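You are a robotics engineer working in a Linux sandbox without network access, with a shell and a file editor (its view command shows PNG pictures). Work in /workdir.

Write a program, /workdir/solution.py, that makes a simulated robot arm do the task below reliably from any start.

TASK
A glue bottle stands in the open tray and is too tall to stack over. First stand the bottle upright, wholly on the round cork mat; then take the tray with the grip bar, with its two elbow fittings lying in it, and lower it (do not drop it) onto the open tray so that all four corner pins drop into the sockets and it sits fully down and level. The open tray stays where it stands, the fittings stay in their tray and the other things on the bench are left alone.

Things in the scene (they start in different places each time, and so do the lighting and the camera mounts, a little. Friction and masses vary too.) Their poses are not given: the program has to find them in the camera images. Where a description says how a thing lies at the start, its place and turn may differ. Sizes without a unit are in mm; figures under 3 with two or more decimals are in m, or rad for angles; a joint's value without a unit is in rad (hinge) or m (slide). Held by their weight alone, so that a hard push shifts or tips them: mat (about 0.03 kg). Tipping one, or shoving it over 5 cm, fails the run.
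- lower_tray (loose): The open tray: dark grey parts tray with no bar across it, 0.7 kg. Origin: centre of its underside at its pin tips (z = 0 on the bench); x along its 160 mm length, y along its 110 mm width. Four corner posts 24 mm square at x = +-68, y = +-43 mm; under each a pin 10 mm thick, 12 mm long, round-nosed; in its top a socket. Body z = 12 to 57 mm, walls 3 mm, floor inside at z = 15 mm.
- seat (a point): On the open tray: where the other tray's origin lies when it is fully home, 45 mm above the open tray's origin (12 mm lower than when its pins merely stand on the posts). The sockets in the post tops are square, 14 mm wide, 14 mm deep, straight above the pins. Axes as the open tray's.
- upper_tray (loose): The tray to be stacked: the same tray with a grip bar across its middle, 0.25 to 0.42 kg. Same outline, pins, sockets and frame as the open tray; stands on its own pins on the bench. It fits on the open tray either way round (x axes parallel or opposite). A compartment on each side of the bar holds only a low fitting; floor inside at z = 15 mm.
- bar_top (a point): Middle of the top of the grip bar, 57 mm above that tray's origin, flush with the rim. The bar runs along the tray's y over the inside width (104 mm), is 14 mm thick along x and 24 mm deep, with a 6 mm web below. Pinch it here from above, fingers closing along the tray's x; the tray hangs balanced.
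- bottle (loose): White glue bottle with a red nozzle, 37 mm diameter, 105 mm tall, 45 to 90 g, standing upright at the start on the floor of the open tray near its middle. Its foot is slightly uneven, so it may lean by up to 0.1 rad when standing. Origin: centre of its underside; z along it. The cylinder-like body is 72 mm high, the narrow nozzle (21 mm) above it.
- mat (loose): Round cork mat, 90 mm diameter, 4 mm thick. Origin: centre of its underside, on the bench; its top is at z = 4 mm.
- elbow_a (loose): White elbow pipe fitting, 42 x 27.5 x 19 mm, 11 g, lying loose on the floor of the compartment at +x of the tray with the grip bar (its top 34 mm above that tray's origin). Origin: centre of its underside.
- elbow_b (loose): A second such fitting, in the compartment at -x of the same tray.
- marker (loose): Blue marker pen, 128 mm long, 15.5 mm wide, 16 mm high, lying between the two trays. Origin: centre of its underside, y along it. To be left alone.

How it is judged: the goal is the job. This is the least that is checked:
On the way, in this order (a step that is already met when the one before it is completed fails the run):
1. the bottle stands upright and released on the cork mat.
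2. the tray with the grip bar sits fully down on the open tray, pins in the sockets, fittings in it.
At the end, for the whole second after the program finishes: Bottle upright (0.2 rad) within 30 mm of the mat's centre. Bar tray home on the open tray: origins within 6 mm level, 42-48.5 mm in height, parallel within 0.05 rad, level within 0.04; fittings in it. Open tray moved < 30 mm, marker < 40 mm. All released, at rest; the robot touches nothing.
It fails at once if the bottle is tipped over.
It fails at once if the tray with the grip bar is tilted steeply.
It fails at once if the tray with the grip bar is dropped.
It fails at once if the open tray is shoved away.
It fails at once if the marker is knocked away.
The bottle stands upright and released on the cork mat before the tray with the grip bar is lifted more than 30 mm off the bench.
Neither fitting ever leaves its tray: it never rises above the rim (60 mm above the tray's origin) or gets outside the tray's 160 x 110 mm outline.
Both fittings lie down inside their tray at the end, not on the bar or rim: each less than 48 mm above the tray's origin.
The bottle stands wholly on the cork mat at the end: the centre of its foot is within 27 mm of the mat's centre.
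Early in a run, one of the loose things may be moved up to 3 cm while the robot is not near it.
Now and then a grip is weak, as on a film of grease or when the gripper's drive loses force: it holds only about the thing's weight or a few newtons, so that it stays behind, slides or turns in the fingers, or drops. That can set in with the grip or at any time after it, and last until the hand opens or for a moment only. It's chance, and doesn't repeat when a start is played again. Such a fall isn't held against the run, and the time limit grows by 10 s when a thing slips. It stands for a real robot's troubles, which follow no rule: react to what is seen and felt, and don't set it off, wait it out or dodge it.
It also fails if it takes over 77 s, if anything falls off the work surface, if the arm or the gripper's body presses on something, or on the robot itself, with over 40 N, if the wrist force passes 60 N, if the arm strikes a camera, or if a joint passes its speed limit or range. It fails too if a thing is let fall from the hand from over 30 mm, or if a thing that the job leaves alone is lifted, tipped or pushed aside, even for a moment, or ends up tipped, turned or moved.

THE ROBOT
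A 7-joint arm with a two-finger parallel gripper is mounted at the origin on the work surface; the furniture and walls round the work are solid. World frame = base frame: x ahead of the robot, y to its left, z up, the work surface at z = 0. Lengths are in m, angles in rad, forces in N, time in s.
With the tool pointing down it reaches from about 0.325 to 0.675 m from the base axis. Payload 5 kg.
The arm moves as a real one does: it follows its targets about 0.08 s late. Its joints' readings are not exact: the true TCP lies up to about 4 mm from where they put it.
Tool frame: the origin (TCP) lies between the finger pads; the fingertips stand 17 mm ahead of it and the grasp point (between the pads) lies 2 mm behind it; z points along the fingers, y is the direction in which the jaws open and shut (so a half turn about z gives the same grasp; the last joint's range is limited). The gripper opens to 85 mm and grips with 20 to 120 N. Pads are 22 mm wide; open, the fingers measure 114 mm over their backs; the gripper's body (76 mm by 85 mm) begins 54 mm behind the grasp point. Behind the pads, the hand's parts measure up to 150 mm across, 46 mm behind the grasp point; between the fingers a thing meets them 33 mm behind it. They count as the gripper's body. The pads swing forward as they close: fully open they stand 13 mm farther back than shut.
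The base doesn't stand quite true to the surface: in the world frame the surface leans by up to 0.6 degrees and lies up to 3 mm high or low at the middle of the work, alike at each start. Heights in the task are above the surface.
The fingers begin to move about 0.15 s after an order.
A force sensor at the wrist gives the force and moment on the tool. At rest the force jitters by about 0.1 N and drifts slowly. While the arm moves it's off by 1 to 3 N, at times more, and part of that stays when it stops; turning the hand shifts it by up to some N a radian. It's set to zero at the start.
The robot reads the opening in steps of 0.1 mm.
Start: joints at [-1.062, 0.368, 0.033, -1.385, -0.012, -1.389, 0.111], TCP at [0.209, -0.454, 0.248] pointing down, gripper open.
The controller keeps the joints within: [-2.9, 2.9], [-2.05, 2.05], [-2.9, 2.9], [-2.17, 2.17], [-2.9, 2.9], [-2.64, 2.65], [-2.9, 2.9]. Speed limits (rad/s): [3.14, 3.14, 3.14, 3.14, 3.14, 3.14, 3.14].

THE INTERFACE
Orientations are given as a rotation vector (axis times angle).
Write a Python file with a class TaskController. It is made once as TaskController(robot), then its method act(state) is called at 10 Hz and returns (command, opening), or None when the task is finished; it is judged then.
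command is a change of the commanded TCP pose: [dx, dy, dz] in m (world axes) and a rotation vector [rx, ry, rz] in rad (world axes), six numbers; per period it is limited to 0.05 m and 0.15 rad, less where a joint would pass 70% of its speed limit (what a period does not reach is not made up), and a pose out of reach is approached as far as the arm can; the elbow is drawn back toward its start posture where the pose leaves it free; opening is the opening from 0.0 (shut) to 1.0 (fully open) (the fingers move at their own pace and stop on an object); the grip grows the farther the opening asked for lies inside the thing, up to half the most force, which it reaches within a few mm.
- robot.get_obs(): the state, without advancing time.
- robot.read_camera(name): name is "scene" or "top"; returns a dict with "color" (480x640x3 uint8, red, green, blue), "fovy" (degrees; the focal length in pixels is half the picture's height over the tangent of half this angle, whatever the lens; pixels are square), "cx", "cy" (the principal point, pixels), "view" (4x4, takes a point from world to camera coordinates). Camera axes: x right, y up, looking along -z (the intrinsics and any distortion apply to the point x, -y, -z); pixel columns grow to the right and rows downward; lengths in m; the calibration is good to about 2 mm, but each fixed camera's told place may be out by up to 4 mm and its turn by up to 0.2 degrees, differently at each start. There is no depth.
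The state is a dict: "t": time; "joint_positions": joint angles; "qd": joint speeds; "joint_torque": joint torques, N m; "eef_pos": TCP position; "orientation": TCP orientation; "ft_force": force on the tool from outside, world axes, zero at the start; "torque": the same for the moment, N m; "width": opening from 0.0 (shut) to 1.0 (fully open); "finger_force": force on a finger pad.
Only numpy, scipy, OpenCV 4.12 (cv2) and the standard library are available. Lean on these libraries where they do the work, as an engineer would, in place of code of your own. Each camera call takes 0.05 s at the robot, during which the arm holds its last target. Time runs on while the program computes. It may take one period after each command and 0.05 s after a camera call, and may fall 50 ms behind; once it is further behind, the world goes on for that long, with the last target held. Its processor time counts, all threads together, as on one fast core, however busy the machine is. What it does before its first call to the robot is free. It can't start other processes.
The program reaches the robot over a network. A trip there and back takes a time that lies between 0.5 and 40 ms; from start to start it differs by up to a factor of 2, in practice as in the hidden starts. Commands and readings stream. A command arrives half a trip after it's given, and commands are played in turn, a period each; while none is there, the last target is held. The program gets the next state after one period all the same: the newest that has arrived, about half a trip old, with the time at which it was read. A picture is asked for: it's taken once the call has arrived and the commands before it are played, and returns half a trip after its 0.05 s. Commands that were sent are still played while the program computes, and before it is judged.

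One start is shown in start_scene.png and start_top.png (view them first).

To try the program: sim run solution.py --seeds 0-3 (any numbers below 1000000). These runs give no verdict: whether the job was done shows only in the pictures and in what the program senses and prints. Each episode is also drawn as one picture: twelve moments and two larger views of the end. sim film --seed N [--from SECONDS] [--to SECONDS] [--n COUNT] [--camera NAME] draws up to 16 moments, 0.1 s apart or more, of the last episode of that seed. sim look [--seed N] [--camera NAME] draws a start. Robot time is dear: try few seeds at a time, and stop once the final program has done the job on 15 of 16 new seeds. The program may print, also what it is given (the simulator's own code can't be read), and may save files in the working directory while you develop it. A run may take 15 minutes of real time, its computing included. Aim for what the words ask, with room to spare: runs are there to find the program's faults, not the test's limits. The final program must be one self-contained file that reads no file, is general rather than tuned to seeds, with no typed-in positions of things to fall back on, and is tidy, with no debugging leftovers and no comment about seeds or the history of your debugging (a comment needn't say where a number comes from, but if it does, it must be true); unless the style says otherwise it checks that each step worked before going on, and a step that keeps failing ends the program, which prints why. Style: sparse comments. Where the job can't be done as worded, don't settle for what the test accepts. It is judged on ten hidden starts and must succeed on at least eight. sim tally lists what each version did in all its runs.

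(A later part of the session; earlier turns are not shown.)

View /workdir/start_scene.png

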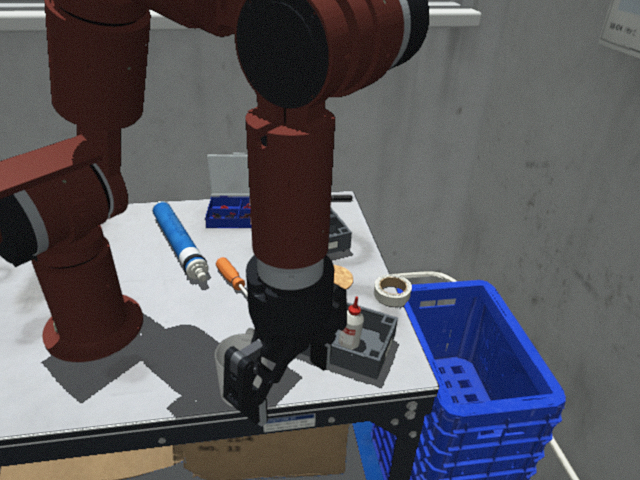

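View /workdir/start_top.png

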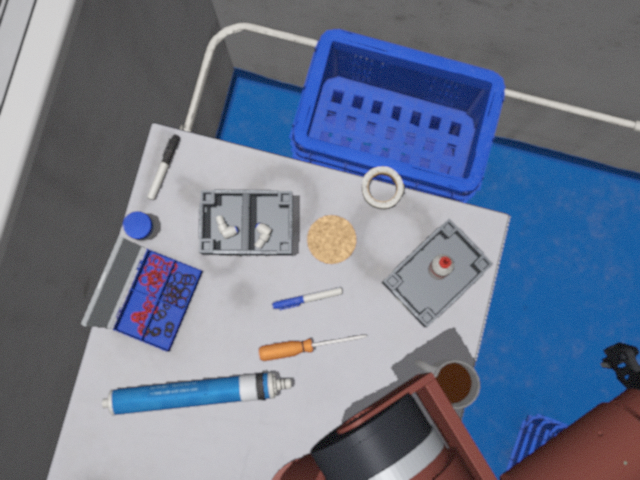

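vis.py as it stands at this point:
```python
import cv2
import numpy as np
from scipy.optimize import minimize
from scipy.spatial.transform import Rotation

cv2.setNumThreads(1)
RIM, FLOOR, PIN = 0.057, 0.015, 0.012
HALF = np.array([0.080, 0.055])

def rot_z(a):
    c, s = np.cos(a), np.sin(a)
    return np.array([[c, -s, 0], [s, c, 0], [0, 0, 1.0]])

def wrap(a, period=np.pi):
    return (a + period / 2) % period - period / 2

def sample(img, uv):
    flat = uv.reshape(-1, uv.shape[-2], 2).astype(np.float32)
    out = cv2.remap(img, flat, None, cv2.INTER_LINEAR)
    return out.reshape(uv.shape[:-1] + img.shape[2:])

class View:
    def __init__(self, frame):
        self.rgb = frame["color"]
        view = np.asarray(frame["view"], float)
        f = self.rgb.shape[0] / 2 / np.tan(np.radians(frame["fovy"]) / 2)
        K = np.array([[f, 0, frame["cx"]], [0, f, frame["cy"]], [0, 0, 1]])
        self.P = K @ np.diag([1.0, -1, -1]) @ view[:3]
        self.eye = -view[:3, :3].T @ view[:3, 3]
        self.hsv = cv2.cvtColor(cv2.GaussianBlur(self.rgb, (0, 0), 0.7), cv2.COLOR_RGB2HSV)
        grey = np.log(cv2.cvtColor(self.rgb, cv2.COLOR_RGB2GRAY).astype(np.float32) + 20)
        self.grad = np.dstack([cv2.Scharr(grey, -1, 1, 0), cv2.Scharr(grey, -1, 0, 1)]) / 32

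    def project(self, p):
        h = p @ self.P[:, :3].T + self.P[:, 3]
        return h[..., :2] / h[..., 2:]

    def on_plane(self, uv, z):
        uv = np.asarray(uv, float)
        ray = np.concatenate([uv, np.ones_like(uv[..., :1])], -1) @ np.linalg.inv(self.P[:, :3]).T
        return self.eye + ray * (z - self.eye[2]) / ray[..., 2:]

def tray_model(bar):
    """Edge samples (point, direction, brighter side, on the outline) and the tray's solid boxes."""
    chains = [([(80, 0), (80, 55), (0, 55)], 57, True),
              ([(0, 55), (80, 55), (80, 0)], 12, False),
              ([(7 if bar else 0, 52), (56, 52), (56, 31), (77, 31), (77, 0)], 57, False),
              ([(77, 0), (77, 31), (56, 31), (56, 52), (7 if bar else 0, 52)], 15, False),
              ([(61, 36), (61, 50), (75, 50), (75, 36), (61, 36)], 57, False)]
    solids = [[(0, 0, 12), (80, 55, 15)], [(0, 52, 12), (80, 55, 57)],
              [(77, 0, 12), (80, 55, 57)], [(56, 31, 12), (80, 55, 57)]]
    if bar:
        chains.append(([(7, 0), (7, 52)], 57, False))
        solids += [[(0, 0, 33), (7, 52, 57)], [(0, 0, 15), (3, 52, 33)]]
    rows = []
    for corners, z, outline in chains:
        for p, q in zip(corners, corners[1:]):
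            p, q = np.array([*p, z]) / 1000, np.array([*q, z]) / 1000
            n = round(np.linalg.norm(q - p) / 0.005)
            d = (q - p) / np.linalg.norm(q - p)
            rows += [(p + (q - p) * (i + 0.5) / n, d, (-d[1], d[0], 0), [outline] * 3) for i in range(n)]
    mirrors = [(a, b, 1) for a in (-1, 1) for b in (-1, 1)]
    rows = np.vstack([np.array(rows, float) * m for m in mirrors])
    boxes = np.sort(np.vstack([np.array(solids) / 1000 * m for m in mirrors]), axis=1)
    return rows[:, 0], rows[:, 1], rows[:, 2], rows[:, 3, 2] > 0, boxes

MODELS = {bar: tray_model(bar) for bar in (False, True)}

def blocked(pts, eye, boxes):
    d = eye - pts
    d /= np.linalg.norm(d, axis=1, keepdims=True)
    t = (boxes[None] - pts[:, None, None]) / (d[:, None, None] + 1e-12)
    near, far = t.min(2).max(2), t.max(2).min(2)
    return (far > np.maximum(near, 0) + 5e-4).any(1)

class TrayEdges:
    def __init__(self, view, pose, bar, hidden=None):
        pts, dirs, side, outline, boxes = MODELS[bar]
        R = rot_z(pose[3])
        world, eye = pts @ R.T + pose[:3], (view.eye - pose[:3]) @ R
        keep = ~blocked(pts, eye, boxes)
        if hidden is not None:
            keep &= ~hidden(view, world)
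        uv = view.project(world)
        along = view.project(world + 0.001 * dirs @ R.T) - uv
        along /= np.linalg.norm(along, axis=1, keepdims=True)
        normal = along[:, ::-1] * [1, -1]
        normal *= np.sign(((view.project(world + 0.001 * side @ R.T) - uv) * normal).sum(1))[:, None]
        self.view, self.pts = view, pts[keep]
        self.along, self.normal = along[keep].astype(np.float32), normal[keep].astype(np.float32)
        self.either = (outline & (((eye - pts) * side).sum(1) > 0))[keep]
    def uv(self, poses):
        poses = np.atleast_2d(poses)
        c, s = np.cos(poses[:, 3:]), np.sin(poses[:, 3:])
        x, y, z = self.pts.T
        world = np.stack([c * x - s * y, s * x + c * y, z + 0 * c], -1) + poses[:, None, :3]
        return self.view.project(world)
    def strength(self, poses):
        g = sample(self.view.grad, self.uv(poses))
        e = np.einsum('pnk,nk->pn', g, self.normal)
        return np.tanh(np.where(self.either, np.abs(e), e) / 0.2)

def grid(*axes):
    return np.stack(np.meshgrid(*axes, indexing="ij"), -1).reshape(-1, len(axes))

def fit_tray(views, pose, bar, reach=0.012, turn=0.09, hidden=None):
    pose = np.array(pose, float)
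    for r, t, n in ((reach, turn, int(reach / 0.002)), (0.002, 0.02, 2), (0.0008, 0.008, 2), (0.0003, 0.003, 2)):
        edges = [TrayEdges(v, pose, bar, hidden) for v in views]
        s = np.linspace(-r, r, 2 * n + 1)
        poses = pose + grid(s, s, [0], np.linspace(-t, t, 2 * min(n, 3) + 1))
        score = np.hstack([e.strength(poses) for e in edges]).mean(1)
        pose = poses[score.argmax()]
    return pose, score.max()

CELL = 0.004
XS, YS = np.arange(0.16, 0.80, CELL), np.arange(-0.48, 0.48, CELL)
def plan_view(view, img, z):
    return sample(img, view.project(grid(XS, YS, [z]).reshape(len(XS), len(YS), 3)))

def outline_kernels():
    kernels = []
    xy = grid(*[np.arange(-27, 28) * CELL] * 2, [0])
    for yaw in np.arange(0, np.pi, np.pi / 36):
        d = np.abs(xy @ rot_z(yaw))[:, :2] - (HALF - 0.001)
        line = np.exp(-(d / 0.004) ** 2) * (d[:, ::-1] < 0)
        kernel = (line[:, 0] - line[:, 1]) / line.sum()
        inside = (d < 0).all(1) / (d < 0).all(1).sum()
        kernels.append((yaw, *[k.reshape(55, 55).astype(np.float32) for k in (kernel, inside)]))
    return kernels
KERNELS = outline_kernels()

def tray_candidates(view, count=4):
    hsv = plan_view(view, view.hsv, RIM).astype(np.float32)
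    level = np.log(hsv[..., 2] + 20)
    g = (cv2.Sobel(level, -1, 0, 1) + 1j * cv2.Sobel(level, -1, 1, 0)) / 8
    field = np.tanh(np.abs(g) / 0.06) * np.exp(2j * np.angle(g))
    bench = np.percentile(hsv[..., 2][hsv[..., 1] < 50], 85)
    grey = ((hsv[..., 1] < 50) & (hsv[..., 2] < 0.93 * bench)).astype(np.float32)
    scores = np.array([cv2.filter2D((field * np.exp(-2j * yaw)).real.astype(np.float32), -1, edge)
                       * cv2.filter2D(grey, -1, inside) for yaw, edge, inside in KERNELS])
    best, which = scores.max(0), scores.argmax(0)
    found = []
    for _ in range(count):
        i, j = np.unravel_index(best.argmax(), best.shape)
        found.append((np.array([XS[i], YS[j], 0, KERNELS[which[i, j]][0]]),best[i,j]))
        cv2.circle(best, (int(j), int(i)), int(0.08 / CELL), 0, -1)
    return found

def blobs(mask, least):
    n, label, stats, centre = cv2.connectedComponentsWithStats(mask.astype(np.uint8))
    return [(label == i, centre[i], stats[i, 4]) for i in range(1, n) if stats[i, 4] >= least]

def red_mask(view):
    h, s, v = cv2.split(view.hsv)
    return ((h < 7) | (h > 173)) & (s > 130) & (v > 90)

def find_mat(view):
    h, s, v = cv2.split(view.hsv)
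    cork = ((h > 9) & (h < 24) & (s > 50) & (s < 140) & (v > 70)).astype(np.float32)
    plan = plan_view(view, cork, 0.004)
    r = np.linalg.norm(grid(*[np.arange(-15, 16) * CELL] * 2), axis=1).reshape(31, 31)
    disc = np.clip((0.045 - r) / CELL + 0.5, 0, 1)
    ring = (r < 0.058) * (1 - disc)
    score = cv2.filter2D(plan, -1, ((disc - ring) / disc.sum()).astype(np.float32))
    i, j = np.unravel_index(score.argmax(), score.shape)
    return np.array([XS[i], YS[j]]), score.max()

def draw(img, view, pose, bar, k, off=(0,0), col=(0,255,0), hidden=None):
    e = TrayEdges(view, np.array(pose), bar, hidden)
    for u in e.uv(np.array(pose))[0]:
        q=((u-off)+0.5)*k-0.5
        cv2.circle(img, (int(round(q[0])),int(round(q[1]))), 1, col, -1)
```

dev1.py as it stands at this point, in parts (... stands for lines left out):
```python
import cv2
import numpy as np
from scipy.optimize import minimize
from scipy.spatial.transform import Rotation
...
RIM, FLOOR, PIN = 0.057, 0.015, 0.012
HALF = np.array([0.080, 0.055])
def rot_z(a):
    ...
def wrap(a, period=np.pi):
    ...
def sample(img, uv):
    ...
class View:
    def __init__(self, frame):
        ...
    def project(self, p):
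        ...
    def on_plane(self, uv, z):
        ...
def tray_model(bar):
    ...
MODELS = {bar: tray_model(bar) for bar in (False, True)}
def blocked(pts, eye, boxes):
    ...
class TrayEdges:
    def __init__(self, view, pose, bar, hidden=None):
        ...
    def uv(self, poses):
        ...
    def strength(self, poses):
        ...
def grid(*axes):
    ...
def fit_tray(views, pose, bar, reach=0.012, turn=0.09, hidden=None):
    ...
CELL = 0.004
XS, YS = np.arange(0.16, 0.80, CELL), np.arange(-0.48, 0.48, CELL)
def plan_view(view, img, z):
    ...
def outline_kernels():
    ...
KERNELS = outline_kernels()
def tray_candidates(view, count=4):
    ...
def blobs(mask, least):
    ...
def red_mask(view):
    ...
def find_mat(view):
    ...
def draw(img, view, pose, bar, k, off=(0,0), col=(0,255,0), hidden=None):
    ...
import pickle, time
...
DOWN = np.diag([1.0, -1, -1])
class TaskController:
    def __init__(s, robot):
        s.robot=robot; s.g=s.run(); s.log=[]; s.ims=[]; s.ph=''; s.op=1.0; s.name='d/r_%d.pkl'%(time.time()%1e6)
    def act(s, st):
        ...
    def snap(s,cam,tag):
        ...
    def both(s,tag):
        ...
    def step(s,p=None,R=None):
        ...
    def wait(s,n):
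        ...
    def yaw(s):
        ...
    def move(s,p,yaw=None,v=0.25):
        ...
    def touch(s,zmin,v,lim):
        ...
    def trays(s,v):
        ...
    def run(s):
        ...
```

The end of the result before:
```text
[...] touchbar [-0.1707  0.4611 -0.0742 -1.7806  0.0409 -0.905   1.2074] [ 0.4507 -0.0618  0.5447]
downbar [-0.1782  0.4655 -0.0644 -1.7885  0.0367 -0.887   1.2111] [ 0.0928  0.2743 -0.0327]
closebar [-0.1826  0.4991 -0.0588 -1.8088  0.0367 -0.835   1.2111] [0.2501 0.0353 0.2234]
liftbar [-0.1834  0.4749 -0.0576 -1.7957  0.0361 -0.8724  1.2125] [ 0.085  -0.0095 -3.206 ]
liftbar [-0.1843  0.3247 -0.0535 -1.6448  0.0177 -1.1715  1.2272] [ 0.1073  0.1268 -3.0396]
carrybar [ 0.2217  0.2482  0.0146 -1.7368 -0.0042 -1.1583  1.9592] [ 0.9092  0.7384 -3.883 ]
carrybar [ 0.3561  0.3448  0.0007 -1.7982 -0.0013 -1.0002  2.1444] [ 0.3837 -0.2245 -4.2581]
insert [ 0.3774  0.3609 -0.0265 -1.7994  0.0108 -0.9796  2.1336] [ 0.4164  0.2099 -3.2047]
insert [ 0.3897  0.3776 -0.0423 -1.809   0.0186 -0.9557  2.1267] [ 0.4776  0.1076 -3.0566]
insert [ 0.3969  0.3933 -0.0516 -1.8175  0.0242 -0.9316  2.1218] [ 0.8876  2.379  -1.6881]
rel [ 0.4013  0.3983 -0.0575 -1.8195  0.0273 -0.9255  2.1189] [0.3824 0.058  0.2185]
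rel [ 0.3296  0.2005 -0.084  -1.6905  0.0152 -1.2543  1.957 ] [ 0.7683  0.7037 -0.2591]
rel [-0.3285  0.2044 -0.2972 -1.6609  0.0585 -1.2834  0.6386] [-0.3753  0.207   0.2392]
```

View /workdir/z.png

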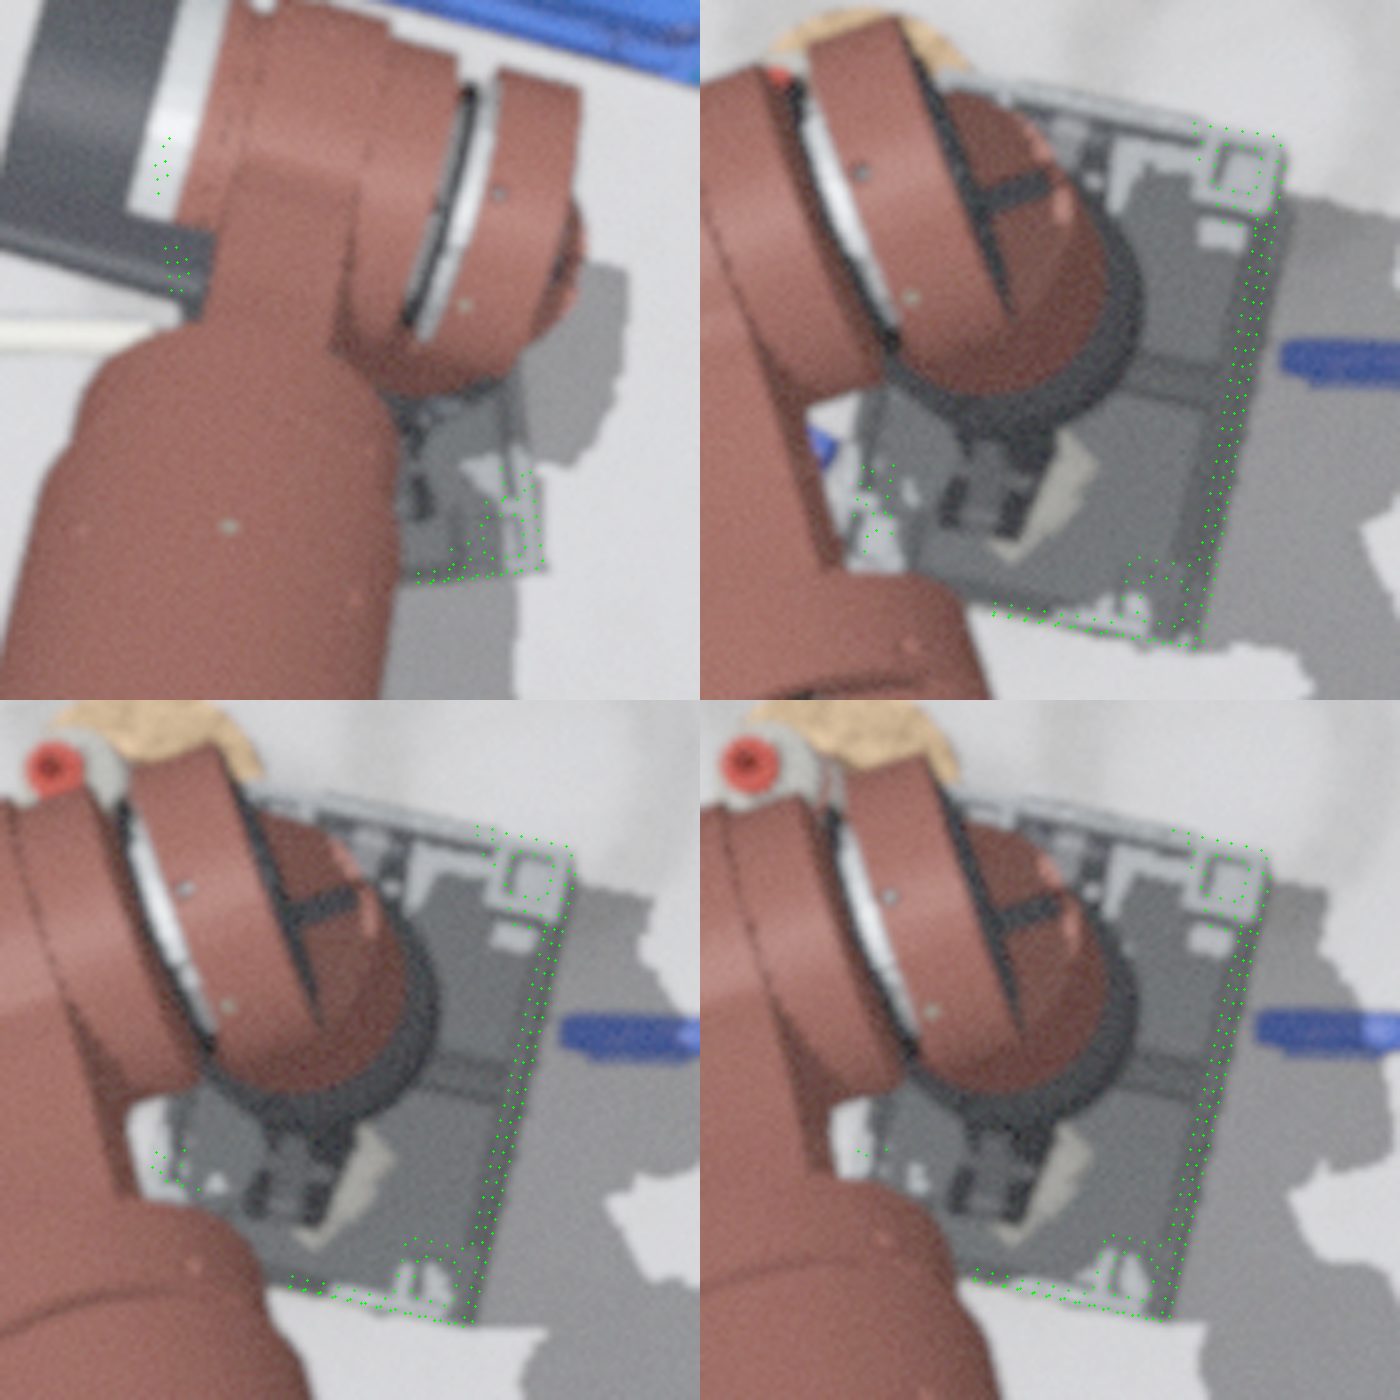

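```bash
cd /workdir; cat > z.py <<'E'
import pickle,sys,numpy as np,cv2
from vis import *
np.set_printoptions(precision=4,suppress=True,linewidth=200)
log,ims=pickle.load(open('d/r_217296.pkl','rb'))
for t,c,f,st in ims:
    v=View(f)
    print(t,c,'%.1f'%st['t'],find_mat(v),[(b[1].round(1),int(b[2])) for b in blobs(red_mask(v),8) if np.linalg.norm(b[1]-v.project(np.array([.42,.12,.097]) if st['t']<9.5 else np.array([.5225,.208,.086])))<25])
print([ (st['t'],st['eef_pos']) for ph,st,p,op in log[:6]])
E
python3 z.py; sim film --seed 0 --from 0 --to 9 --n 16 --camera top
```

```text
start top 0.0 (array([0.524, 0.208]), np.float32(0.9239816)) [(array([247.1, 264.4]), 83)]
start scene 0.0 (array([ 0.272, -0.396]), np.float32(0.6794539)) []
overbottle top 4.7 (array([0.532, 0.184]), np.float32(0.28603983)) []
overbottle scene 4.7 (array([ 0.272, -0.392]), np.float32(0.64156544)) []
atbottle top 7.7 (array([0.528, 0.192]), np.float32(0.62104243)) []
atbottle scene 7.7 (array([ 0.272, -0.396]), np.float32(0.64337057)) []
closed top 9.0 (array([0.528, 0.192]), np.float32(0.6037872)) []
closed scene 9.0 (array([ 0.268, -0.396]), np.float32(0.6645709)) []
lifted top 10.5 (array([0.532, 0.188]), np.float32(0.39478478)) []
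lifted scene 10.5 (array([ 0.272, -0.392]), np.float32(0.6346896)) []
overmat top 11.8 (array([0.524, 0.188]), np.float32(0.7813455)) []
overmat scene 11.8 (array([ 0.272, -0.392]), np.float32(0.6332348)) []
onmat top 15.2 (array([0.524, 0.188]), np.float32(0.6214132)) []
onmat scene 15.2 (array([ 0.268, -0.396]), np.float32(0.6410034)) []
left top 17.2 (array([0.524, 0.188]), np.float32(0.6794283)) [(array([196.5, 204.5]), 75)]
left scene 17.2 (array([ 0.272, -0.392]), np.float32(0.62752527)) [(array([306.5, 172. ]), 10)]
park top 21.4 (array([0.524, 0.188]), np.float32(0.6737995)) [(array([196.6, 204.6]), 81)]
park scene 21.4 (array([ 0.272, -0.396]), np.float32(0.6809873)) []
overbar top 23.9 (array([0.524, 0.188]), np.float32(0.6667605)) [(array([196.6, 204.7]), 80)]
overbar scene 23.9 (array([ 0.272, -0.396]), np.float32(0.68908155)) [(array([303.7, 171.9]), 11)]
touchbar top 27.5 (array([0.524, 0.192]), np.float32(0.668412)) [(array([196.6, 204.7]), 78)]
touchbar scene 27.5 (array([ 0.272, -0.396]), np.float32(0.6794879)) [(array([304.9, 172.4]), 23)]
barclosed top 32.1 (array([0.524, 0.188]), np.float32(0.6685236)) [(array([196.6, 204.7]), 78)]
barclosed scene 32.1 (array([ 0.272, -0.396]), np.float32(0.6838181)) [(array([304.9, 172.4]), 23)]
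barlifted top 33.0 (array([0.524, 0.192]), np.float32(0.6684243)) [(array([196.6, 204.7]), 78)]
barlifted scene 33.0 (array([ 0.272, -0.396]), np.float32(0.68159574)) [(array([304.9, 172.4]), 23)]
high top 36.6 (array([0.532, 0.188]), np.float32(0.08773228)) [(array([196.8, 201.4]), 12)]
high scene 36.6 (array([ 0.212, -0.376]), np.float32(0.57516915)) []
hover top 37.8 (array([0.532, 0.188]), np.float32(0.22339806)) [(array([196.7, 205.1]), 88)]
hover scene 37.8 (array([ 0.212, -0.376]), np.float32(0.57164985)) []
in top 42.8 (array([0.532, 0.188]), np.float32(0.25273612)) [(array([196.7, 204.6]), 80)]
in scene 42.8 (array([ 0.22 , -0.376]), np.float32(0.5758871)) []
rel top 43.7 (array([0.532, 0.188]), np.float32(0.2560057)) [(array([196.6, 204.7]), 79)]
rel scene 43.7 (array([ 0.212, -0.372]), np.float32(0.57600063)) []
end top 47.9 (array([0.524, 0.192]), np.float32(0.64773345)) [(array([196.7, 204.6]), 82)]
end scene 47.9 (array([ 0.272, -0.396]), np.float32(0.6789934)) []
[(0.0, array([ 0.2088, -0.4542,  0.2481])), (0.7917, array([ 0.2088, -0.4542,  0.2481])), (0.8917, array([ 0.2086, -0.4533,  0.2478])), (0.9917, array([ 0.2094, -0.4495,  0.2474])), (1.0917, array([ 0.2123, -0.443 ,  0.2469])), (1.1917, array([ 0.216 , -0.4345,  0.2464]))]
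picture: /workdir/pics/part_0_0.png
```

View /workdir/pics/part_0_0.png

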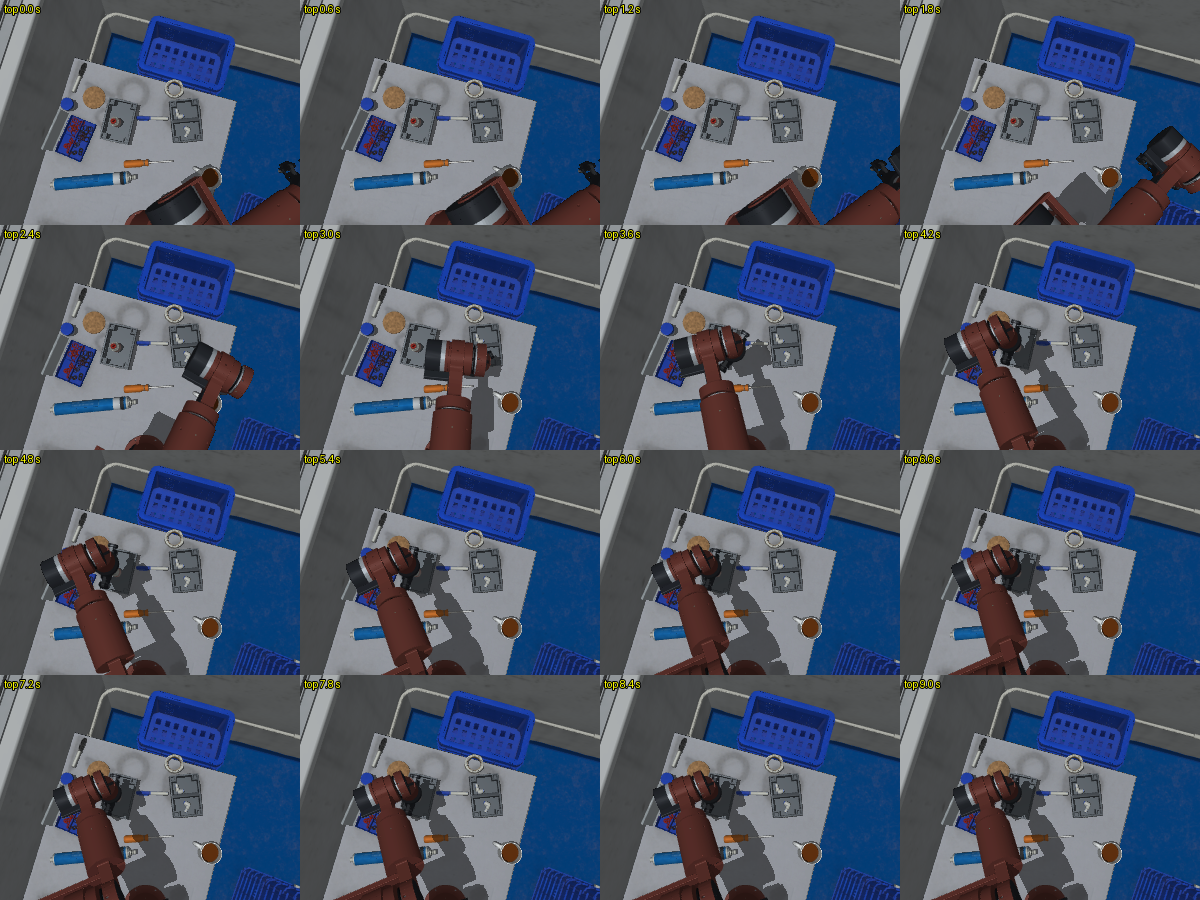

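```bash
cd /workdir; cat > solution.py <<'E'
"""Stand the glue bottle on the cork mat, then stack the bar tray on the open tray.

Poses are [x, y, z, yaw] in the world frame; the tool always points down.
"""
import cv2
import numpy as np

cv2.setNumThreads(1)

DT = 0.1
STROKE = 0.085
FINGERTIP = 0.017
TRAVEL_Z = 0.20
WRIST_Z = 0.55

HALF = np.array([0.080, 0.055])
RIM, FLOOR, PIN, SEAT = 0.057, 0.015, 0.012, 0.045
BAR_THICKNESS, BAR_GRIP_DEPTH = 0.014, 0.019
BOTTLE_DIAMETER, BOTTLE_HEIGHT, CAP_Z, BOTTLE_GRIP_Z = 0.037, 0.105, 0.082, 0.060
MAT_RADIUS, MAT_TOP = 0.045, 0.004

CONTACT_N = 4.0
ATTEMPTS = 4


class Retry(Exception):
    """A step failed and the hand is empty; look again and repeat it."""


class GiveUp(Exception):
    """The job cannot go on."""


def rot_z(angle):
    c, s = np.cos(angle), np.sin(angle)
    return np.array([[c, -s, 0], [s, c, 0], [0, 0, 1.0]])


def wrap(angle, period=np.pi):
    return (angle + period / 2) % period - period / 2


def grid(*axes):
    return np.stack(np.meshgrid(*axes, indexing="ij"), -1).reshape(-1, len(axes))


def apart(a, b):
    return np.linalg.norm(a[..., :2] - b[..., :2], axis=-1)


def azimuth(p):
    return np.arctan2(p[1], p[0])


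def arc(a, b, share):
    """Poses between a and b on an arc round the robot's base."""
    ends = np.array([[np.hypot(p[0], p[1]), azimuth(p), p[2], p[3]] for p in (a, b)])
    r, angle, z, yaw = (ends[0] + np.outer(share, ends[1] - ends[0])).T
    return np.column_stack([r * np.cos(angle), r * np.sin(angle), z, yaw])


def outside(tray, xy):
    """Distance beyond a tray's outline, negative inside it."""
    return (np.abs((xy - tray[:2]) @ rot_z(tray[3])[:2, :2]) - HALF).max(-1)


def sample(image, uv):
    flat = uv.reshape(-1, uv.shape[-2], 2).astype(np.float32)
    return cv2.remap(image, flat, None, cv2.INTER_LINEAR).reshape(uv.shape[:-1] + image.shape[2:])


def blocked(points, eye, boxes):
    """Which points have one of the axis-aligned boxes between them and the eye."""
    ray = (eye - points) / np.linalg.norm(eye - points, axis=1, keepdims=True)
    t = (boxes[None] - points[:, None, None]) / (ray[:, None, None] + 1e-12)
    return (t.max(2).min(2) > np.maximum(t.min(2).max(2), 0) + 5e-4).any(1)


CELL = 0.004
XS, YS = np.arange(0.18, 0.76, CELL), np.arange(-0.44, 0.44, CELL)
PLAN = grid(XS, YS).reshape(len(XS), len(YS), 2)


class View:
    """One camera picture with its geometry."""

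    def __init__(self, frame):
        rgb, view = frame["color"], np.asarray(frame["view"], float)
        focal = rgb.shape[0] / 2 / np.tan(np.radians(frame["fovy"]) / 2)
        self.matrix = np.array([[focal, 0, -frame["cx"]], [0, -focal, -frame["cy"]], [0, 0, -1]]) @ view[:3]
        self.eye = -view[:3, :3].T @ view[:3, 3]
        self.hue, self.sat, self.val = cv2.split(cv2.cvtColor(cv2.GaussianBlur(rgb, (0, 0), 0.7), cv2.COLOR_RGB2HSV))
        self.level = np.log(cv2.cvtColor(rgb, cv2.COLOR_RGB2GRAY).astype(np.float32) + 20)
        self.gradient = np.dstack([cv2.Scharr(self.level, -1, 1, 0), cv2.Scharr(self.level, -1, 0, 1)]) / 32

    def project(self, points):
        h = points @ self.matrix[:, :3].T + self.matrix[:, 3]
        return h[..., :2] / h[..., 2:]

    def at_height(self, pixel, z):
        ray = np.linalg.solve(self.matrix[:, :3], [*pixel, 1])
        return self.eye + ray * (z - self.eye[2]) / ray[2]

    def plan(self, image, z):
        points = np.dstack([PLAN, np.full(PLAN.shape[:2], z)])
        return sample(image.astype(np.float32), self.project(points))

    def red(self, saturation):
        return ((self.hue < 8) | (self.hue > 172)) & (self.sat > saturation) & (self.val > 50)


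def tray_model():
    """Edge samples (point, direction, brighter side, lies on the rim's outline) and solid boxes."""
    pocket = [(0, 52), (56, 52), (56, 31), (77, 31), (77, 0)]
    socket = [(61, 36), (61, 50), (75, 50), (75, 36), (61, 36)]
    outline = [(80, 0), (80, 55), (0, 55)]
    chains = [(outline, RIM), (outline[::-1], PIN), (pocket, RIM), (pocket[::-1], FLOOR), (socket, RIM)]
    solids = np.array([[(0, 0, 12), (80, 55, 15)], [(0, 52, 12), (80, 55, 57)],
                       [(77, 0, 12), (80, 55, 57)], [(56, 31, 12), (80, 55, 57)]]) / 1000
    rows = []
    for chain, z in chains:
        corners = np.column_stack([np.array(chain) / 1000, np.full(len(chain), z)])
        for p, q in zip(corners, corners[1:]):
            length = np.linalg.norm(q - p)
            n, d = round(length / 0.005), (q - p) / length
            rows += [(p + (q - p) * (i + 0.5) / n, d, (-d[1], d[0], 0), [chain is outline] * 3) for i in range(n)]
    mirrors = grid([-1, 1], [-1, 1], [1])
    rows = np.vstack([np.array(rows, float) * m for m in mirrors])
    boxes = np.sort(np.vstack([solids * m for m in mirrors]), axis=1)
    return rows[:, 0], rows[:, 1], rows[:, 2], rows[:, 3, 2] > 0, boxes


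def outline_kernels():
    """For each yaw, filters for a tray's outline and its inside in the plan view."""
    cells = grid(*[np.arange(-26, 27) * CELL] * 2, [0])
    kernels = []
    for yaw in np.arange(0, np.pi, np.pi / 24):
        d = np.abs(cells @ rot_z(yaw))[:, :2] - HALF
        line = np.exp(-(d / CELL) ** 2) * (d[:, ::-1] < 0)
        inside = (d < 0).all(1)
        pair = (line[:, 0] - line[:, 1]) / line.sum(), inside / inside.sum()
        kernels.append((yaw, *[k.reshape(53, 53).astype(np.float32) for k in pair]))
    return kernels


TRAY_MODEL = tray_model()
OUTLINE_KERNELS = outline_kernels()


def edge_scores(view, pose, shifts, hidden):
    """How well the picture shows a tray's edges at pose plus each shift."""
    points, directions, sides, on_outline, boxes = TRAY_MODEL
    turn = rot_z(pose[3])
    world, eye = points @ turn.T + pose[:3], (view.eye - pose[:3]) @ turn
    seen = ~blocked(points, eye, boxes)
    if hidden:
        seen &= ~hidden(world)
    if seen.sum() < 30:
        return np.zeros(len(shifts))
    pixel = view.project(world)
    along, across = (view.project(world + 0.001 * v @ turn.T) - pixel for v in (directions, sides))
    normal = along[:, ::-1] * [1, -1] / np.linalg.norm(along, axis=1, keepdims=True)
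    normal *= np.sign((across * normal).sum(1, keepdims=True))
    # Surfaces facing up are brighter than walls; against the bench either side may be.
    either = on_outline & (((eye - points) * sides).sum(1) > 0)

    poses = pose + shifts
    c, s = np.cos(poses[:, 3:]), np.sin(poses[:, 3:])
    x, y, z = points[seen].T
    moved = np.stack(np.broadcast_arrays(c * x - s * y, s * x + c * y, z), -1) + poses[:, None, :3]
    step = np.einsum("pnk,nk->pn", sample(view.gradient, view.project(moved)), normal[seen])
    return np.tanh(np.where(either[seen], np.abs(step), step) / 0.2).mean(1)


def fit_tray(view, pose, free_yaw=True, hidden=None):
    """Refine a tray's place by a coarse-to-fine search; returns the pose and its score."""
    for reach, n, turn, m in ((0.012, 6, 0.09, 3), (0.002, 2, 0.02, 2), (0.0006, 2, 0.006, 2)):
        steps = np.linspace(-reach, reach, 2 * n + 1)
        shifts = grid(steps, steps, [0], np.linspace(-turn, turn, 2 * m + 1) if free_yaw else [0])
        scores = edge_scores(view, pose, shifts, hidden)
        pose = pose + shifts[scores.argmax()]
    return pose, scores.max()


def find_trays(view):
    """Poses of up to two trays, taken to stand on the bench, the clearest first."""
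    sat, val = view.plan(view.sat, RIM), view.plan(view.val, RIM)
    level = np.log(val + 20)
    slope = (cv2.Sobel(level, -1, 0, 1) + 1j * cv2.Sobel(level, -1, 1, 0)) / 8
    edges = np.tanh(np.abs(slope) / 0.06) * np.exp(2j * np.angle(slope))
    grey = ((sat < 60) & (val < 0.95 * np.percentile(val[sat < 60], 85))).astype(np.float32)
    scores = np.array([cv2.filter2D((edges * np.exp(-2j * yaw)).real.astype(np.float32), -1, outline)
                       * cv2.filter2D(grey, -1, inside) for yaw, outline, inside in OUTLINE_KERNELS])
    best, fits = scores.max(0), []
    for _ in range(3):
        i, j = np.unravel_index(best.argmax(), best.shape)
        fits.append(fit_tray(view, np.array([*PLAN[i, j], 0, OUTLINE_KERNELS[scores[:, i, j].argmax()][0]])))
        best[apart(PLAN, PLAN[i, j]) < 0.1] = 0
    return [pose for pose, score in sorted(fits, key=lambda fit: -fit[1]) if score > 0.17][:2]


def holds_fittings(view, tray):
    """Whether something white lies in each compartment."""
    for side in (-1, 1):
        local = grid(side * np.arange(0.010, 0.076, 0.002), np.arange(-0.050, 0.051, 0.002), [0.03])
        level = sample(view.level, view.project(local @ rot_z(tray[3]).T + tray[:3]))
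        if (level > np.median(level) + 0.15).mean() < 0.03:
            return False
    return True


def held_tray_offset(view, tcp, expected):
    """Where the camera sees the held tray relative to where it should hang; None if unclear."""
    arm = cv2.dilate(view.red(70).astype(np.float32), np.ones((7, 7), np.uint8))
    hand = np.array([[(-0.045, -0.045, 0.05), (0.045, 0.045, 0.40)], [(-0.02, -0.07, 0.02), (0.02, 0.07, 0.10)]])
    turn, left = rot_z(tcp[3]), rot_z(azimuth(tcp))[:, 1]

    def hidden(points):
        under_wrist = (points - tcp[:3]) @ left > 0.01
        return (under_wrist | (sample(arm, view.project(points)) > 0)
                | blocked((points - tcp[:3]) @ turn, (view.eye - tcp[:3]) @ turn, hand))

    pose, score = fit_tray(view, expected, free_yaw=False, hidden=hidden)
    return (pose - expected)[:2] if score > 0.1 and apart(pose, expected) < 0.013 else None


def find_red_spots(view):
    """Pixel centres and areas of small red patches on a pale ground."""
    count, labels, stats, centres = cv2.connectedComponentsWithStats(view.red(125).astype(np.uint8))
    spots = []
    for i in range(1, count):
        area = stats[i, cv2.CC_STAT_AREA]
        if 35 <= area <= 220:
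            patch = (labels == i).astype(np.uint8)
            ring = cv2.dilate(patch, np.ones((9, 9), np.uint8)) > cv2.dilate(patch, np.ones((3, 3), np.uint8))
            if (view.sat[ring] < 75).mean() > 0.5:
                spots.append((centres[i], area))
    return spots


def lies_down(view, cap):
    """A lying bottle shows its red label well away from its cap."""
    distance = apart(PLAN, cap)
    return view.plan(view.red(60), cap[2])[(distance > 0.036) & (distance < 0.060)].sum() * CELL ** 2 > 1.5e-4


def find_mat(view, last=None):
    """The mat's centre; of the places that fit a partly hidden mat, the one nearest the last."""
    cork = (view.hue > 9) & (view.hue < 24) & (view.sat > 50) & (view.sat < 140) & (view.val > 60)
    radius = np.linalg.norm(grid(*[np.arange(-15, 16) * CELL] * 2), axis=1).reshape(31, 31)
    disc = np.clip((MAT_RADIUS - radius) / CELL + 0.5, 0, 1)
    kernel = (disc - (radius < 0.058) * (1 - disc)) / disc.sum()
    score = cv2.filter2D(view.plan(cork, MAT_TOP), -1, kernel.astype(np.float32))
    if last is not None:
        score = np.where(apart(PLAN, last) < 0.05, score - 0.7 * apart(PLAN, last), 0)
    i, j = np.unravel_index(score.argmax(), score.shape)
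    return PLAN[i, j] if score[i, j] > (0.45 if last is None else 0.25) else last


class TaskController:
    def __init__(self, robot):
        self.robot = robot
        self.script = self.run()
        self.state = self.target = self.home = self.view = None
        self.opening = 1.0
        self.lower = self.upper = self.mat = self.bottle = self.cap_area = None

    def act(self, state):
        self.state = state
        return next(self.script, None)

    def run(self):
        self.target, self.home = self.measured(), self.measured()
        try:
            self.first_survey()
            yield from self.repeat("stand the bottle on the mat", self.move_bottle, self.bottle_fault)
            yield from self.repeat("stack the trays", self.stack_tray, self.stack_fault)
            print("Done: the bottle stands on the mat and the tray is home.")
        except GiveUp as reason:
            print(f"Stopped: {reason}.")

    def repeat(self, name, step, find_fault):
        for attempt in range(ATTEMPTS):
            try:
                yield from step(attempt)
                fault = None
            except Retry as reason:
                fault = str(reason)
            yield from self.withdraw()
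            fault = find_fault(fault)
            if not fault:
                return
            print(f"Trying to {name}: {fault}.")
        raise GiveUp(f"could not {name} in {ATTEMPTS} attempts")

    # Sensing

    def measured(self):
        rotation = cv2.Rodrigues(np.asarray(self.state["orientation"], float))[0]
        yaw = azimuth(rotation[:, 0])
        if self.target is not None:
            yaw = self.target[3] + wrap(yaw - self.target[3], 2 * np.pi)
        return np.array([*self.state["eef_pos"], yaw])

    def force(self):
        return np.array(self.state["ft_force"])

    def gap(self):
        return self.state["width"] * STROKE

    def look(self):
        self.view = View(self.robot.read_camera("top"))
        self.mat = find_mat(self.view, self.mat)
        return self.view

    def first_survey(self):
        view = self.look()
        trays = find_trays(view)
        if self.mat is None or len(trays) < 2:
            raise GiveUp("the mat and the two trays are not all in sight")
        caps = [view.at_height(pixel, FLOOR + CAP_Z) for pixel, _ in find_red_spots(view)]
        self.lower, self.upper = sorted(trays, key=lambda tray: min((apart(tray, c) for c in caps), default=0))
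        self.bottle = self.lower[:3]
        if not self.locate_bottle(0.07):
            raise GiveUp("there is no bottle to be seen in the open tray")

    def locate_bottle(self, within, least_area=0):
        """Update the place of the bottle's foot from its red cap."""
        found = []
        for pixel, area in find_red_spots(self.view):
            xy = self.view.at_height(pixel, CAP_Z)[:2]
            ground = FLOOR if outside(self.lower, xy) < 0 else MAT_TOP if apart(xy, self.mat) < MAT_RADIUS else 0
            foot = self.view.at_height(pixel, ground + CAP_Z) - [0, 0, CAP_Z]
            if apart(foot, self.bottle) < within and area >= least_area:
                found.append((foot, area))
        if found:
            self.bottle, self.cap_area = max(found, key=lambda spot: spot[1])
        return bool(found)

    def locate_trays(self):
        trays = sorted(find_trays(self.view), key=lambda tray: apart(tray, self.lower))
        if len(trays) == 2 and apart(trays[0], self.lower) < 0.05:
            self.lower, self.upper = trays
        elif trays:
            self.upper = trays[-1]
            if outside(self.lower, self.upper[:2]) < HALF[1]:
                rim = self.view.project(self.upper[:3] + [0, 0, RIM])
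                guess = self.view.at_height(rim, SEAT + RIM) - [0, 0, RIM]
                self.upper = fit_tray(self.view, np.append(guess, self.upper[3]))[0]
        else:
            raise GiveUp("the trays are no longer in sight")

    def check_bottle_stands(self):
        if self.locate_bottle(0.025):
            return
        if not self.locate_bottle(0.3):
            raise GiveUp("the bottle is no longer in sight")
        if lies_down(self.view, self.bottle + [0, 0, CAP_Z]):
            raise GiveUp("the bottle has fallen over")

    def bottle_fault(self, fault):
        self.look()
        self.locate_trays()
        self.check_bottle_stands()
        if apart(self.bottle, self.mat) > 0.016:
            return fault or "it stands off the mat's centre"
        return None

    def stack_fault(self, fault):
        self.look()
        self.locate_trays()
        self.check_bottle_stands()
        if not holds_fittings(self.view, self.upper):
            raise GiveUp("the bar tray is not to be seen with both fittings in it")
        if apart(self.bottle, self.mat) > 0.027:
            raise GiveUp("the bottle has been pushed off the mat")
        if apart(self.upper, self.lower) > 0.009 or abs(wrap(self.upper[3] - self.lower[3])) > 0.05:
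            return fault or "the trays do not line up"
        return fault

    # Motion

    def step(self, delta=(0, 0, 0, 0)):
        self.target = self.target + delta
        return np.array([*delta[:3], 0, 0, delta[3]], float), self.opening

    def wait(self, seconds):
        for _ in range(round(seconds / DT)):
            yield self.step()

    def move(self, goal, speed=0.2, stop=None):
        """Move smoothly to the goal; returns False if stop() cut the move short."""
        goal = np.array(goal, float)
        distance, turn = np.linalg.norm((goal - self.target)[:3]), abs(goal[3] - self.target[3])
        n = int(max(1.5 * distance / speed, 1.5 * turn / 1.3, 2 * np.sqrt(distance)) / DT) + 1
        u = np.arange(1, n + 1) / n
        for pose in arc(self.target, goal, u * u * (3 - 2 * u)):
            if stop and stop():
                return False
            yield self.step(pose - self.target)
        return True

    def move_z(self, z, speed=0.2, stop=None):
        return (yield from self.move([*self.target[:2], z, self.target[3]], speed, stop))

    def travel(self, goal, speed=0.42, stop=None):
        """Move through free space and make up for anything the arm did not reach."""
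        for _ in range(3):
            if not (yield from self.move(goal, speed, stop)):
                return False
            yield from self.wait(0.3)
            error = self.measured() - goal
            if np.linalg.norm(error[:3]) < 0.005 and abs(error[3]) < 0.02:
                return True
            yield from self.wait(0.3)
            self.target = self.measured()
        raise GiveUp("the arm cannot reach where it has to go")

    def resting_force(self):
        yield from self.wait(0.2)
        readings = []
        for _ in range(2):
            yield self.step()
            readings.append(self.force())
        return np.mean(readings, axis=0)

    def descend(self, z, speed):
        """Go down to z with an empty hand, backing off from anything in the way."""
        tare = self.force()
        if not (yield from self.move_z(z, speed, lambda: self.force()[2] - tare[2] > 7)):
            yield self.step((0, 0, 0.01, 0))
            raise Retry("the fingers met something on the way down")

    def press(self, lowest, tare, speed=0.007, comply=False):
        """Creep down until something bears the hand; with comply, give way to side forces."""
        firm = 0
        for _ in range(150):
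            load = self.force() - tare
            firm = firm + 1 if load[2] > CONTACT_N else 0
            if firm > (4 if comply else 2) or (not firm and self.target[2] <= lowest):
                break
            down = -2.5e-5 * max(load[2] - 2 * CONTACT_N, 0) if firm else speed * DT
            side = np.clip(4e-4 * (load[:2] - np.clip(load[:2], -0.5, 0.5)), -8e-4, 8e-4) * comply
            yield self.step((*side, -down, 0))
        return firm > 0

    def set_gap(self, gap):
        self.opening = gap / STROKE
        for _ in range(12):
            if abs(self.gap() - gap) < 0.002:
                break
            yield self.step()

    def grip(self, thickness):
        """Close gently on a thing, then squeeze; returns whether it is held as expected."""
        for gap in np.arange(thickness + 0.016, thickness - 0.004, -0.004):
            self.opening = min(self.opening, gap / STROKE)
            yield self.step()
        self.opening = 0.0
        yield from self.wait(0.5)
        return abs(self.gap() - thickness) < 0.005 and self.state["finger_force"] > 15

    def withdraw(self):
        yield from self.move_z(TRAVEL_Z, 0.3)
        yield from self.travel(self.home)

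    # The bottle

    def yaw_clear_of_trays(self, xy):
        """A hand yaw that keeps the fingers away from the trays' walls."""
        yaws = azimuth(xy) + np.linspace(-1.8, 1.8, 37)
        fingers = grid([-0.015, 0.015], [-0.05, -0.03, 0.03, 0.05], [0])
        room = np.array([min(np.abs(outside(tray, xy + (fingers @ rot_z(yaw).T)[:, :2])).min()
                             for tray in (self.lower, self.upper)) for yaw in yaws])
        return yaws[np.argmax(np.minimum(room, 0.02) - 0.004 * np.abs(yaws - self.target[3]))]

    def move_bottle(self, attempt):
        yaw = self.yaw_clear_of_trays(self.bottle[:2])
        self.opening = 0.075 / STROKE
        if attempt == 0:
            yield from self.look_again_at_bottle(yaw)
        yield from self.travel([*self.bottle[:2], 0.17, yaw])
        ground = self.bottle[2]
        yield from self.descend(ground + BOTTLE_GRIP_Z, 0.12)
        yield from self.wait(0.1)
        if not (yield from self.grip(BOTTLE_DIAMETER)):
            yield from self.set_gap(0.06)
            raise Retry("the grip on the bottle is not sound")
        held = self.gap()

        def slid():
            return self.gap() < held - 0.0015

        def lost():
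            return self.gap() < 0.012

        carry_z = RIM + 0.028 + BOTTLE_GRIP_Z
        if not (yield from self.move_z(carry_z, 0.15, slid)):
            if not lost():
                yield from self.stand_bottle(ground, True)
            yield from self.set_gap(0.06)
            raise Retry("the bottle slipped as it was lifted")
        self.look()
        yaw = self.yaw_clear_of_trays(self.mat)
        self.bottle = np.append(self.mat, MAT_TOP)
        if (yield from self.travel([*self.mat, carry_z, yaw], 0.25, lost)):
            self.look()
            yield from self.move([*self.mat, carry_z, yaw])
        if lost():
            yield from self.set_gap(0.06)
            raise Retry("the bottle slipped out of the hand")
        self.bottle = np.append(self.mat, MAT_TOP)
        yield from self.stand_bottle(MAT_TOP, slid())
        yield from self.set_gap(0.056)

    def look_again_at_bottle(self, yaw):
        """Check on the bottle from close by, with the wrist to the left of the camera's line of sight."""
        x, y, _ = self.bottle
        sight = y + (self.view.eye[1] - y) * (WRIST_Z - CAP_Z) / (self.view.eye[2] - CAP_Z)
        yield from self.travel([x, min(sight + 0.10, max(y, 0.18)), 0.17, yaw])
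        self.look()
        if not self.locate_bottle(0.05, 0.75 * self.cap_area):
            raise Retry("the arm hides the bottle")

    def stand_bottle(self, ground, hangs_low):
        z = ground + BOTTLE_GRIP_Z
        yield from self.move_z(min(self.target[2], z + (0.035 if hangs_low else 0.014)), 0.12)
        tare = yield from self.resting_force()
        yield from self.press(z - 0.007, tare, 0.009)

    # The trays

    def tray_yaws(self):
        """Hand yaws for picking and placing the tray, with little turning and within the wrist's range."""
        picks, places = ([azimuth(t) + turn for turn in wrap(t[3] + np.pi / 2 - azimuth(t)) + np.pi * np.arange(-1, 2)
                          if abs(turn) < 2.2] for t in (self.upper, self.lower))
        return min(grid(picks, places), key=lambda y: abs(y[1] - y[0]) + 0.3 * abs(y[0] - self.target[3]))

    def feel_bar(self, expected, margin):
        """Height of the bar's top, felt with shut fingers."""
        yield from self.set_gap(0)
        yield from self.descend(expected + FINGERTIP + margin, 0.15)
        tare = yield from self.resting_force()
        if not (yield from self.press(expected + FINGERTIP - margin, tare)):
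            raise Retry("the grip bar is not where it should be")
        top = self.measured()[2] - FINGERTIP
        yield from self.move_z(self.target[2] + 0.005)
        return top

    def pick_tray(self, bar_top):
        """Grip the bar and lift a little to see that the tray follows; returns the gripping height."""
        z = bar_top + FINGERTIP - BAR_GRIP_DEPTH
        for _ in range(3):
            yield from self.set_gap(0.042)
            yield from self.descend(z, 0.04)
            tare = yield from self.resting_force()
            if (yield from self.grip(BAR_THICKNESS)):
                yield from self.move_z(z + 0.008)
                weight = tare[2] - (yield from self.resting_force())[2]
                if weight > 1.8 and not self.tray_lost():
                    return z
                yield from self.move_z(z + 0.006)
                yield from self.press(z, self.force())
            print("The grip on the bar does not hold; gripping again.")
        yield from self.set_gap(0.042)
        raise Retry("the tray does not come up with the hand")

    def tray_lost(self):
        return self.gap() < BAR_THICKNESS / 2

    def carry_tray(self, goal):
        yield from self.travel(goal, 0.22, self.tray_lost)
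        if self.tray_lost():
            raise Retry("the tray slipped out of the hand")

    def stack_tray(self, attempt):
        pick_yaw, place_yaw = self.tray_yaws()
        perched = self.upper[2] > 0
        self.opening = 0.0
        yield from self.travel([*self.upper[:2], 0.17, pick_yaw])
        bar_top = yield from self.feel_bar(self.upper[2] + RIM, 0.03 if perched else 0.012 if attempt else 0.008)
        grip_z = yield from self.pick_tray(bar_top)
        hang = RIM + FINGERTIP - BAR_GRIP_DEPTH
        bench = 0 if perched else bar_top - RIM

        start = np.array([*self.upper[:2], grip_z, pick_yaw])
        end = np.array([*self.lower[:2], bench + hang + SEAT, place_yaw])
        route = arc(start, end, np.linspace(0, 1, 21))
        passes_bottle = apart(route, self.bottle).min() < np.linalg.norm(HALF) + BOTTLE_DIAMETER
        route[:, 2] = bench + hang + (MAT_TOP + BOTTLE_HEIGHT if passes_bottle else RIM) + 0.024
        yield from self.move_z(route[0, 2], 0.15, self.tray_lost)
        yield from self.carry_tray(self.inspection_pose(route))
        tcp = self.measured()
        offset = held_tray_offset(self.look(), tcp, tcp - [0, 0, bench + hang, np.pi / 2])
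        if offset is not None:
            end[:2] -= offset
        yield from self.carry_tray([*end[:2], route[0, 2], place_yaw])

        if not (yield from self.seat_tray(end)):
            yield from self.put_tray_back(start, route[0, 2])
            raise Retry("the pins did not find the sockets")
        yield from self.set_gap(0.036)
        yield from self.move_z(self.target[2] + BAR_GRIP_DEPTH + 0.012)
        home = bench + SEAT + RIM
        if (yield from self.feel_bar(home + 0.004, 0.011)) > home + PIN / 2:
            raise Retry("the tray is not fully down")

    def inspection_pose(self, route):
        """The leftmost point of the route, where the arm hides least, that is clear of the open tray."""
        clear = [p for p in route[2:] if (np.abs((p - self.lower)[:3] @ rot_z(self.lower[3]))[:2] > 2 * HALF + 0.025).any()]
        return np.append(max(clear, key=lambda p: p[1], default=route[0])[:3], route[-1, 3])

    def seat_tray(self, seat):
        """Lower the pins into the sockets, trying round about if they land on the posts."""
        yield from self.move_z(seat[2] + PIN + 0.02, 0.12)
        tare = yield from self.resting_force()
        lowest = seat[2] - 0.008
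        yield from self.press(seat[2] + PIN + 0.003, tare, 0.012)
        landed = yield from self.press(lowest, tare, comply=True)
        if self.tray_lost():
            raise Retry("the tray slipped out of the hand")
        first = self.target.copy()
        if not landed or first[2] < seat[2] + PIN / 2:
            return True
        for hop in sorted(grid([-1, 0, 1], [-1, 0, 1], [0]), key=np.linalg.norm)[1:]:
            yield from self.move_z(first[2] + 0.003)
            back, goal = self.target.copy(), first + np.append(rot_z(first[3]) @ hop * 0.006 + [0, 0, 0.003], 0)
            yield from self.move(goal, 0.025, lambda: apart(self.force(), tare) > 2.5)
            yield self.step()
            # Pins that cannot move sideways are in already: the tray hangs lower in the fingers than it did.
            caught = apart(self.force(), tare) > 1.5
            if caught:
                yield from self.move(back)
            yield from self.press(lowest, tare, comply=True)
            if caught or self.target[2] < first[2] - PIN / 2:
                return True
        return False

    def put_tray_back(self, start, carry_z):
        yield from self.move_z(carry_z)
        yield from self.carry_tray([*start[:2], carry_z, start[3]])
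        yield from self.move_z(start[2] + BAR_GRIP_DEPTH, 0.12)
        tare = yield from self.resting_force()
        yield from self.press(start[2] - 0.004, tare, 0.01)
        yield from self.set_gap(0.036)
E
cat > wrap.txt <<'E'

import pickle, time
np.set_printoptions(precision=4,suppress=True,linewidth=200)
_Base=TaskController
class _Rob:
    def __init__(s,r,c): s.r=r; s.c=c
    def read_camera(s,n):
        f=s.r.read_camera(n); s.c.ims.append((s.c.phase(),n,f,s.c.state)); return f
_h=held_tray_offset
def held_tray_offset(v,t,e):
    o=_h(v,t,e); print('held',t,e,None if o is None else o*1000); return o
class TaskController(_Base):
    def __init__(s,robot):
        s.log=[]; s.ims=[]; super().__init__(_Rob(robot,s)); s.name='d/r_%d.pkl'%(time.time()*10%1e7); s.last=None
    def phase(s):
        import sys
        f=sys._getframe(2); return f.f_back.f_code.co_name
    def chain(s):
        g=s.script; n=[]
        while g is not None: n.append(g.gi_code.co_name); g=g.gi_yieldfrom
        return '/'.join(n[2:])
    def look(s):
        v=super().look(); print('%.1f'%s.state['t'],s.ims[-1][0],'mat',s.mat,'bottle',s.bottle); return v
    def locate_trays(s):
        super().locate_trays(); print('trays',s.lower,s.upper)
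    def first_survey(s):
        super().first_survey(); print('first',s.lower,s.upper,s.bottle,s.cap_area)
    def feel_bar(s,e,m):
        r=yield from super().feel_bar(e,m); print('bar top %.4f'%r); return r
    def grip(s,t):
        r=yield from super().grip(t); print('grip',r,'%.1f'%(s.gap()*1000),s.state['finger_force']); return r
    def seat_tray(s,seat):
        r=yield from super().seat_tray(seat); print('seat',r,seat,(s.measured()-seat)*1000); return r
    def act(s,st):
        r=super().act(st)
        s.log.append((s.chain(),st,s.target[:3].copy(),s.opening))
        if r is None:
            pickle.dump((s.log,s.ims),open(s.name,'wb')); print(s.name)
        return r
E
cat > z.py <<'E'
import pickle,sys,glob,time,numpy as np,cv2
import solution as S
np.set_printoptions(precision=4,suppress=True,linewidth=200)
frs=[pickle.load(open(f,'rb'))['top'][0] for f in glob.glob('d/p_*')]
log,ims=pickle.load(open('d/r_217296.pkl','rb'))
frs+=[f for t,c,f,st in ims if c=='top' and t in('park','end')]
for n in ['start_top.png','pics/look_2.png','pics/look_3.png']:
    frs.append(dict(frs[0],color=cv2.imread(n)[...,::-1].copy()))
for f in frs:
    t=time.time(); v=S.View(f); T=S.find_trays(v); sp=S.find_red_spots(v)
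    print(T,[S.holds_fittings(v,x) for x in T],S.find_mat(v),sp,[S.lies_down(v,v.at_height(p,.09)) for p,_ in sp],time.time()-t)
E
python3 z.py
```

```text
[array([0.4767, 0.0807, 0.    , 1.5538]), array([ 0.3827, -0.195 ,  0.    ,  1.1251])] [True, False] [0.572 0.08 ] [(array([427.6044, 264.1319]), np.int32(91)), (array([337.2593, 428.6049]), np.int32(81))] [np.False_, np.False_] 1.043290138244629
[array([ 0.4287, -0.1507,  0.    ,  0.1009]), array([0.4253, 0.1047, 0.    , 2.9238])] [True, False] [0.524 0.208] [(array([247.0353, 264.3529]), np.int32(85))] [np.False_] 0.5476558208465576
[array([ 0.4287, -0.151 ,  0.    ,  0.1009]), array([0.4256, 0.1047, 0.    , 2.9238])] [True, False] [0.524 0.188] [(array([196.6829, 204.5976]), np.int32(82))] [np.False_] 0.47601985931396484
[array([0.4313, 0.105 , 0.    , 2.9328])] [True] [0.524 0.192] [(array([196.6829, 204.5976]), np.int32(82))] [np.False_] 0.528782844543457
[array([ 0.3787, -0.222 ,  0.    ,  2.3122]), array([0.4717, 0.107 , 0.    , 1.5478])] [False, True] [ 0.444 -0.04 ] [(array([444.7753, 261.809 ]), np.int32(89))] [np.False_] 0.49278759956359863
[array([0.4467, 0.0333, 0.    , 1.9335]), array([ 0.4096, -0.1676,  0.    ,  2.9577])] [False, True] [0.48  0.192] [(array([279.6829, 236.5122]), np.int32(82)), (array([393.7973, 383.9595]), np.int32(74))] [np.False_, np.True_] 0.4893455505371094
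[array([ 0.429 , -0.2487,  0.    ,  2.5071]), array([0.449 , 0.128 , 0.    , 0.4666])] [True, False] [0.556 0.048] [(array([222.2892, 226.5422]), np.int32(83))] [np.False_] 0.5105845928192139
```

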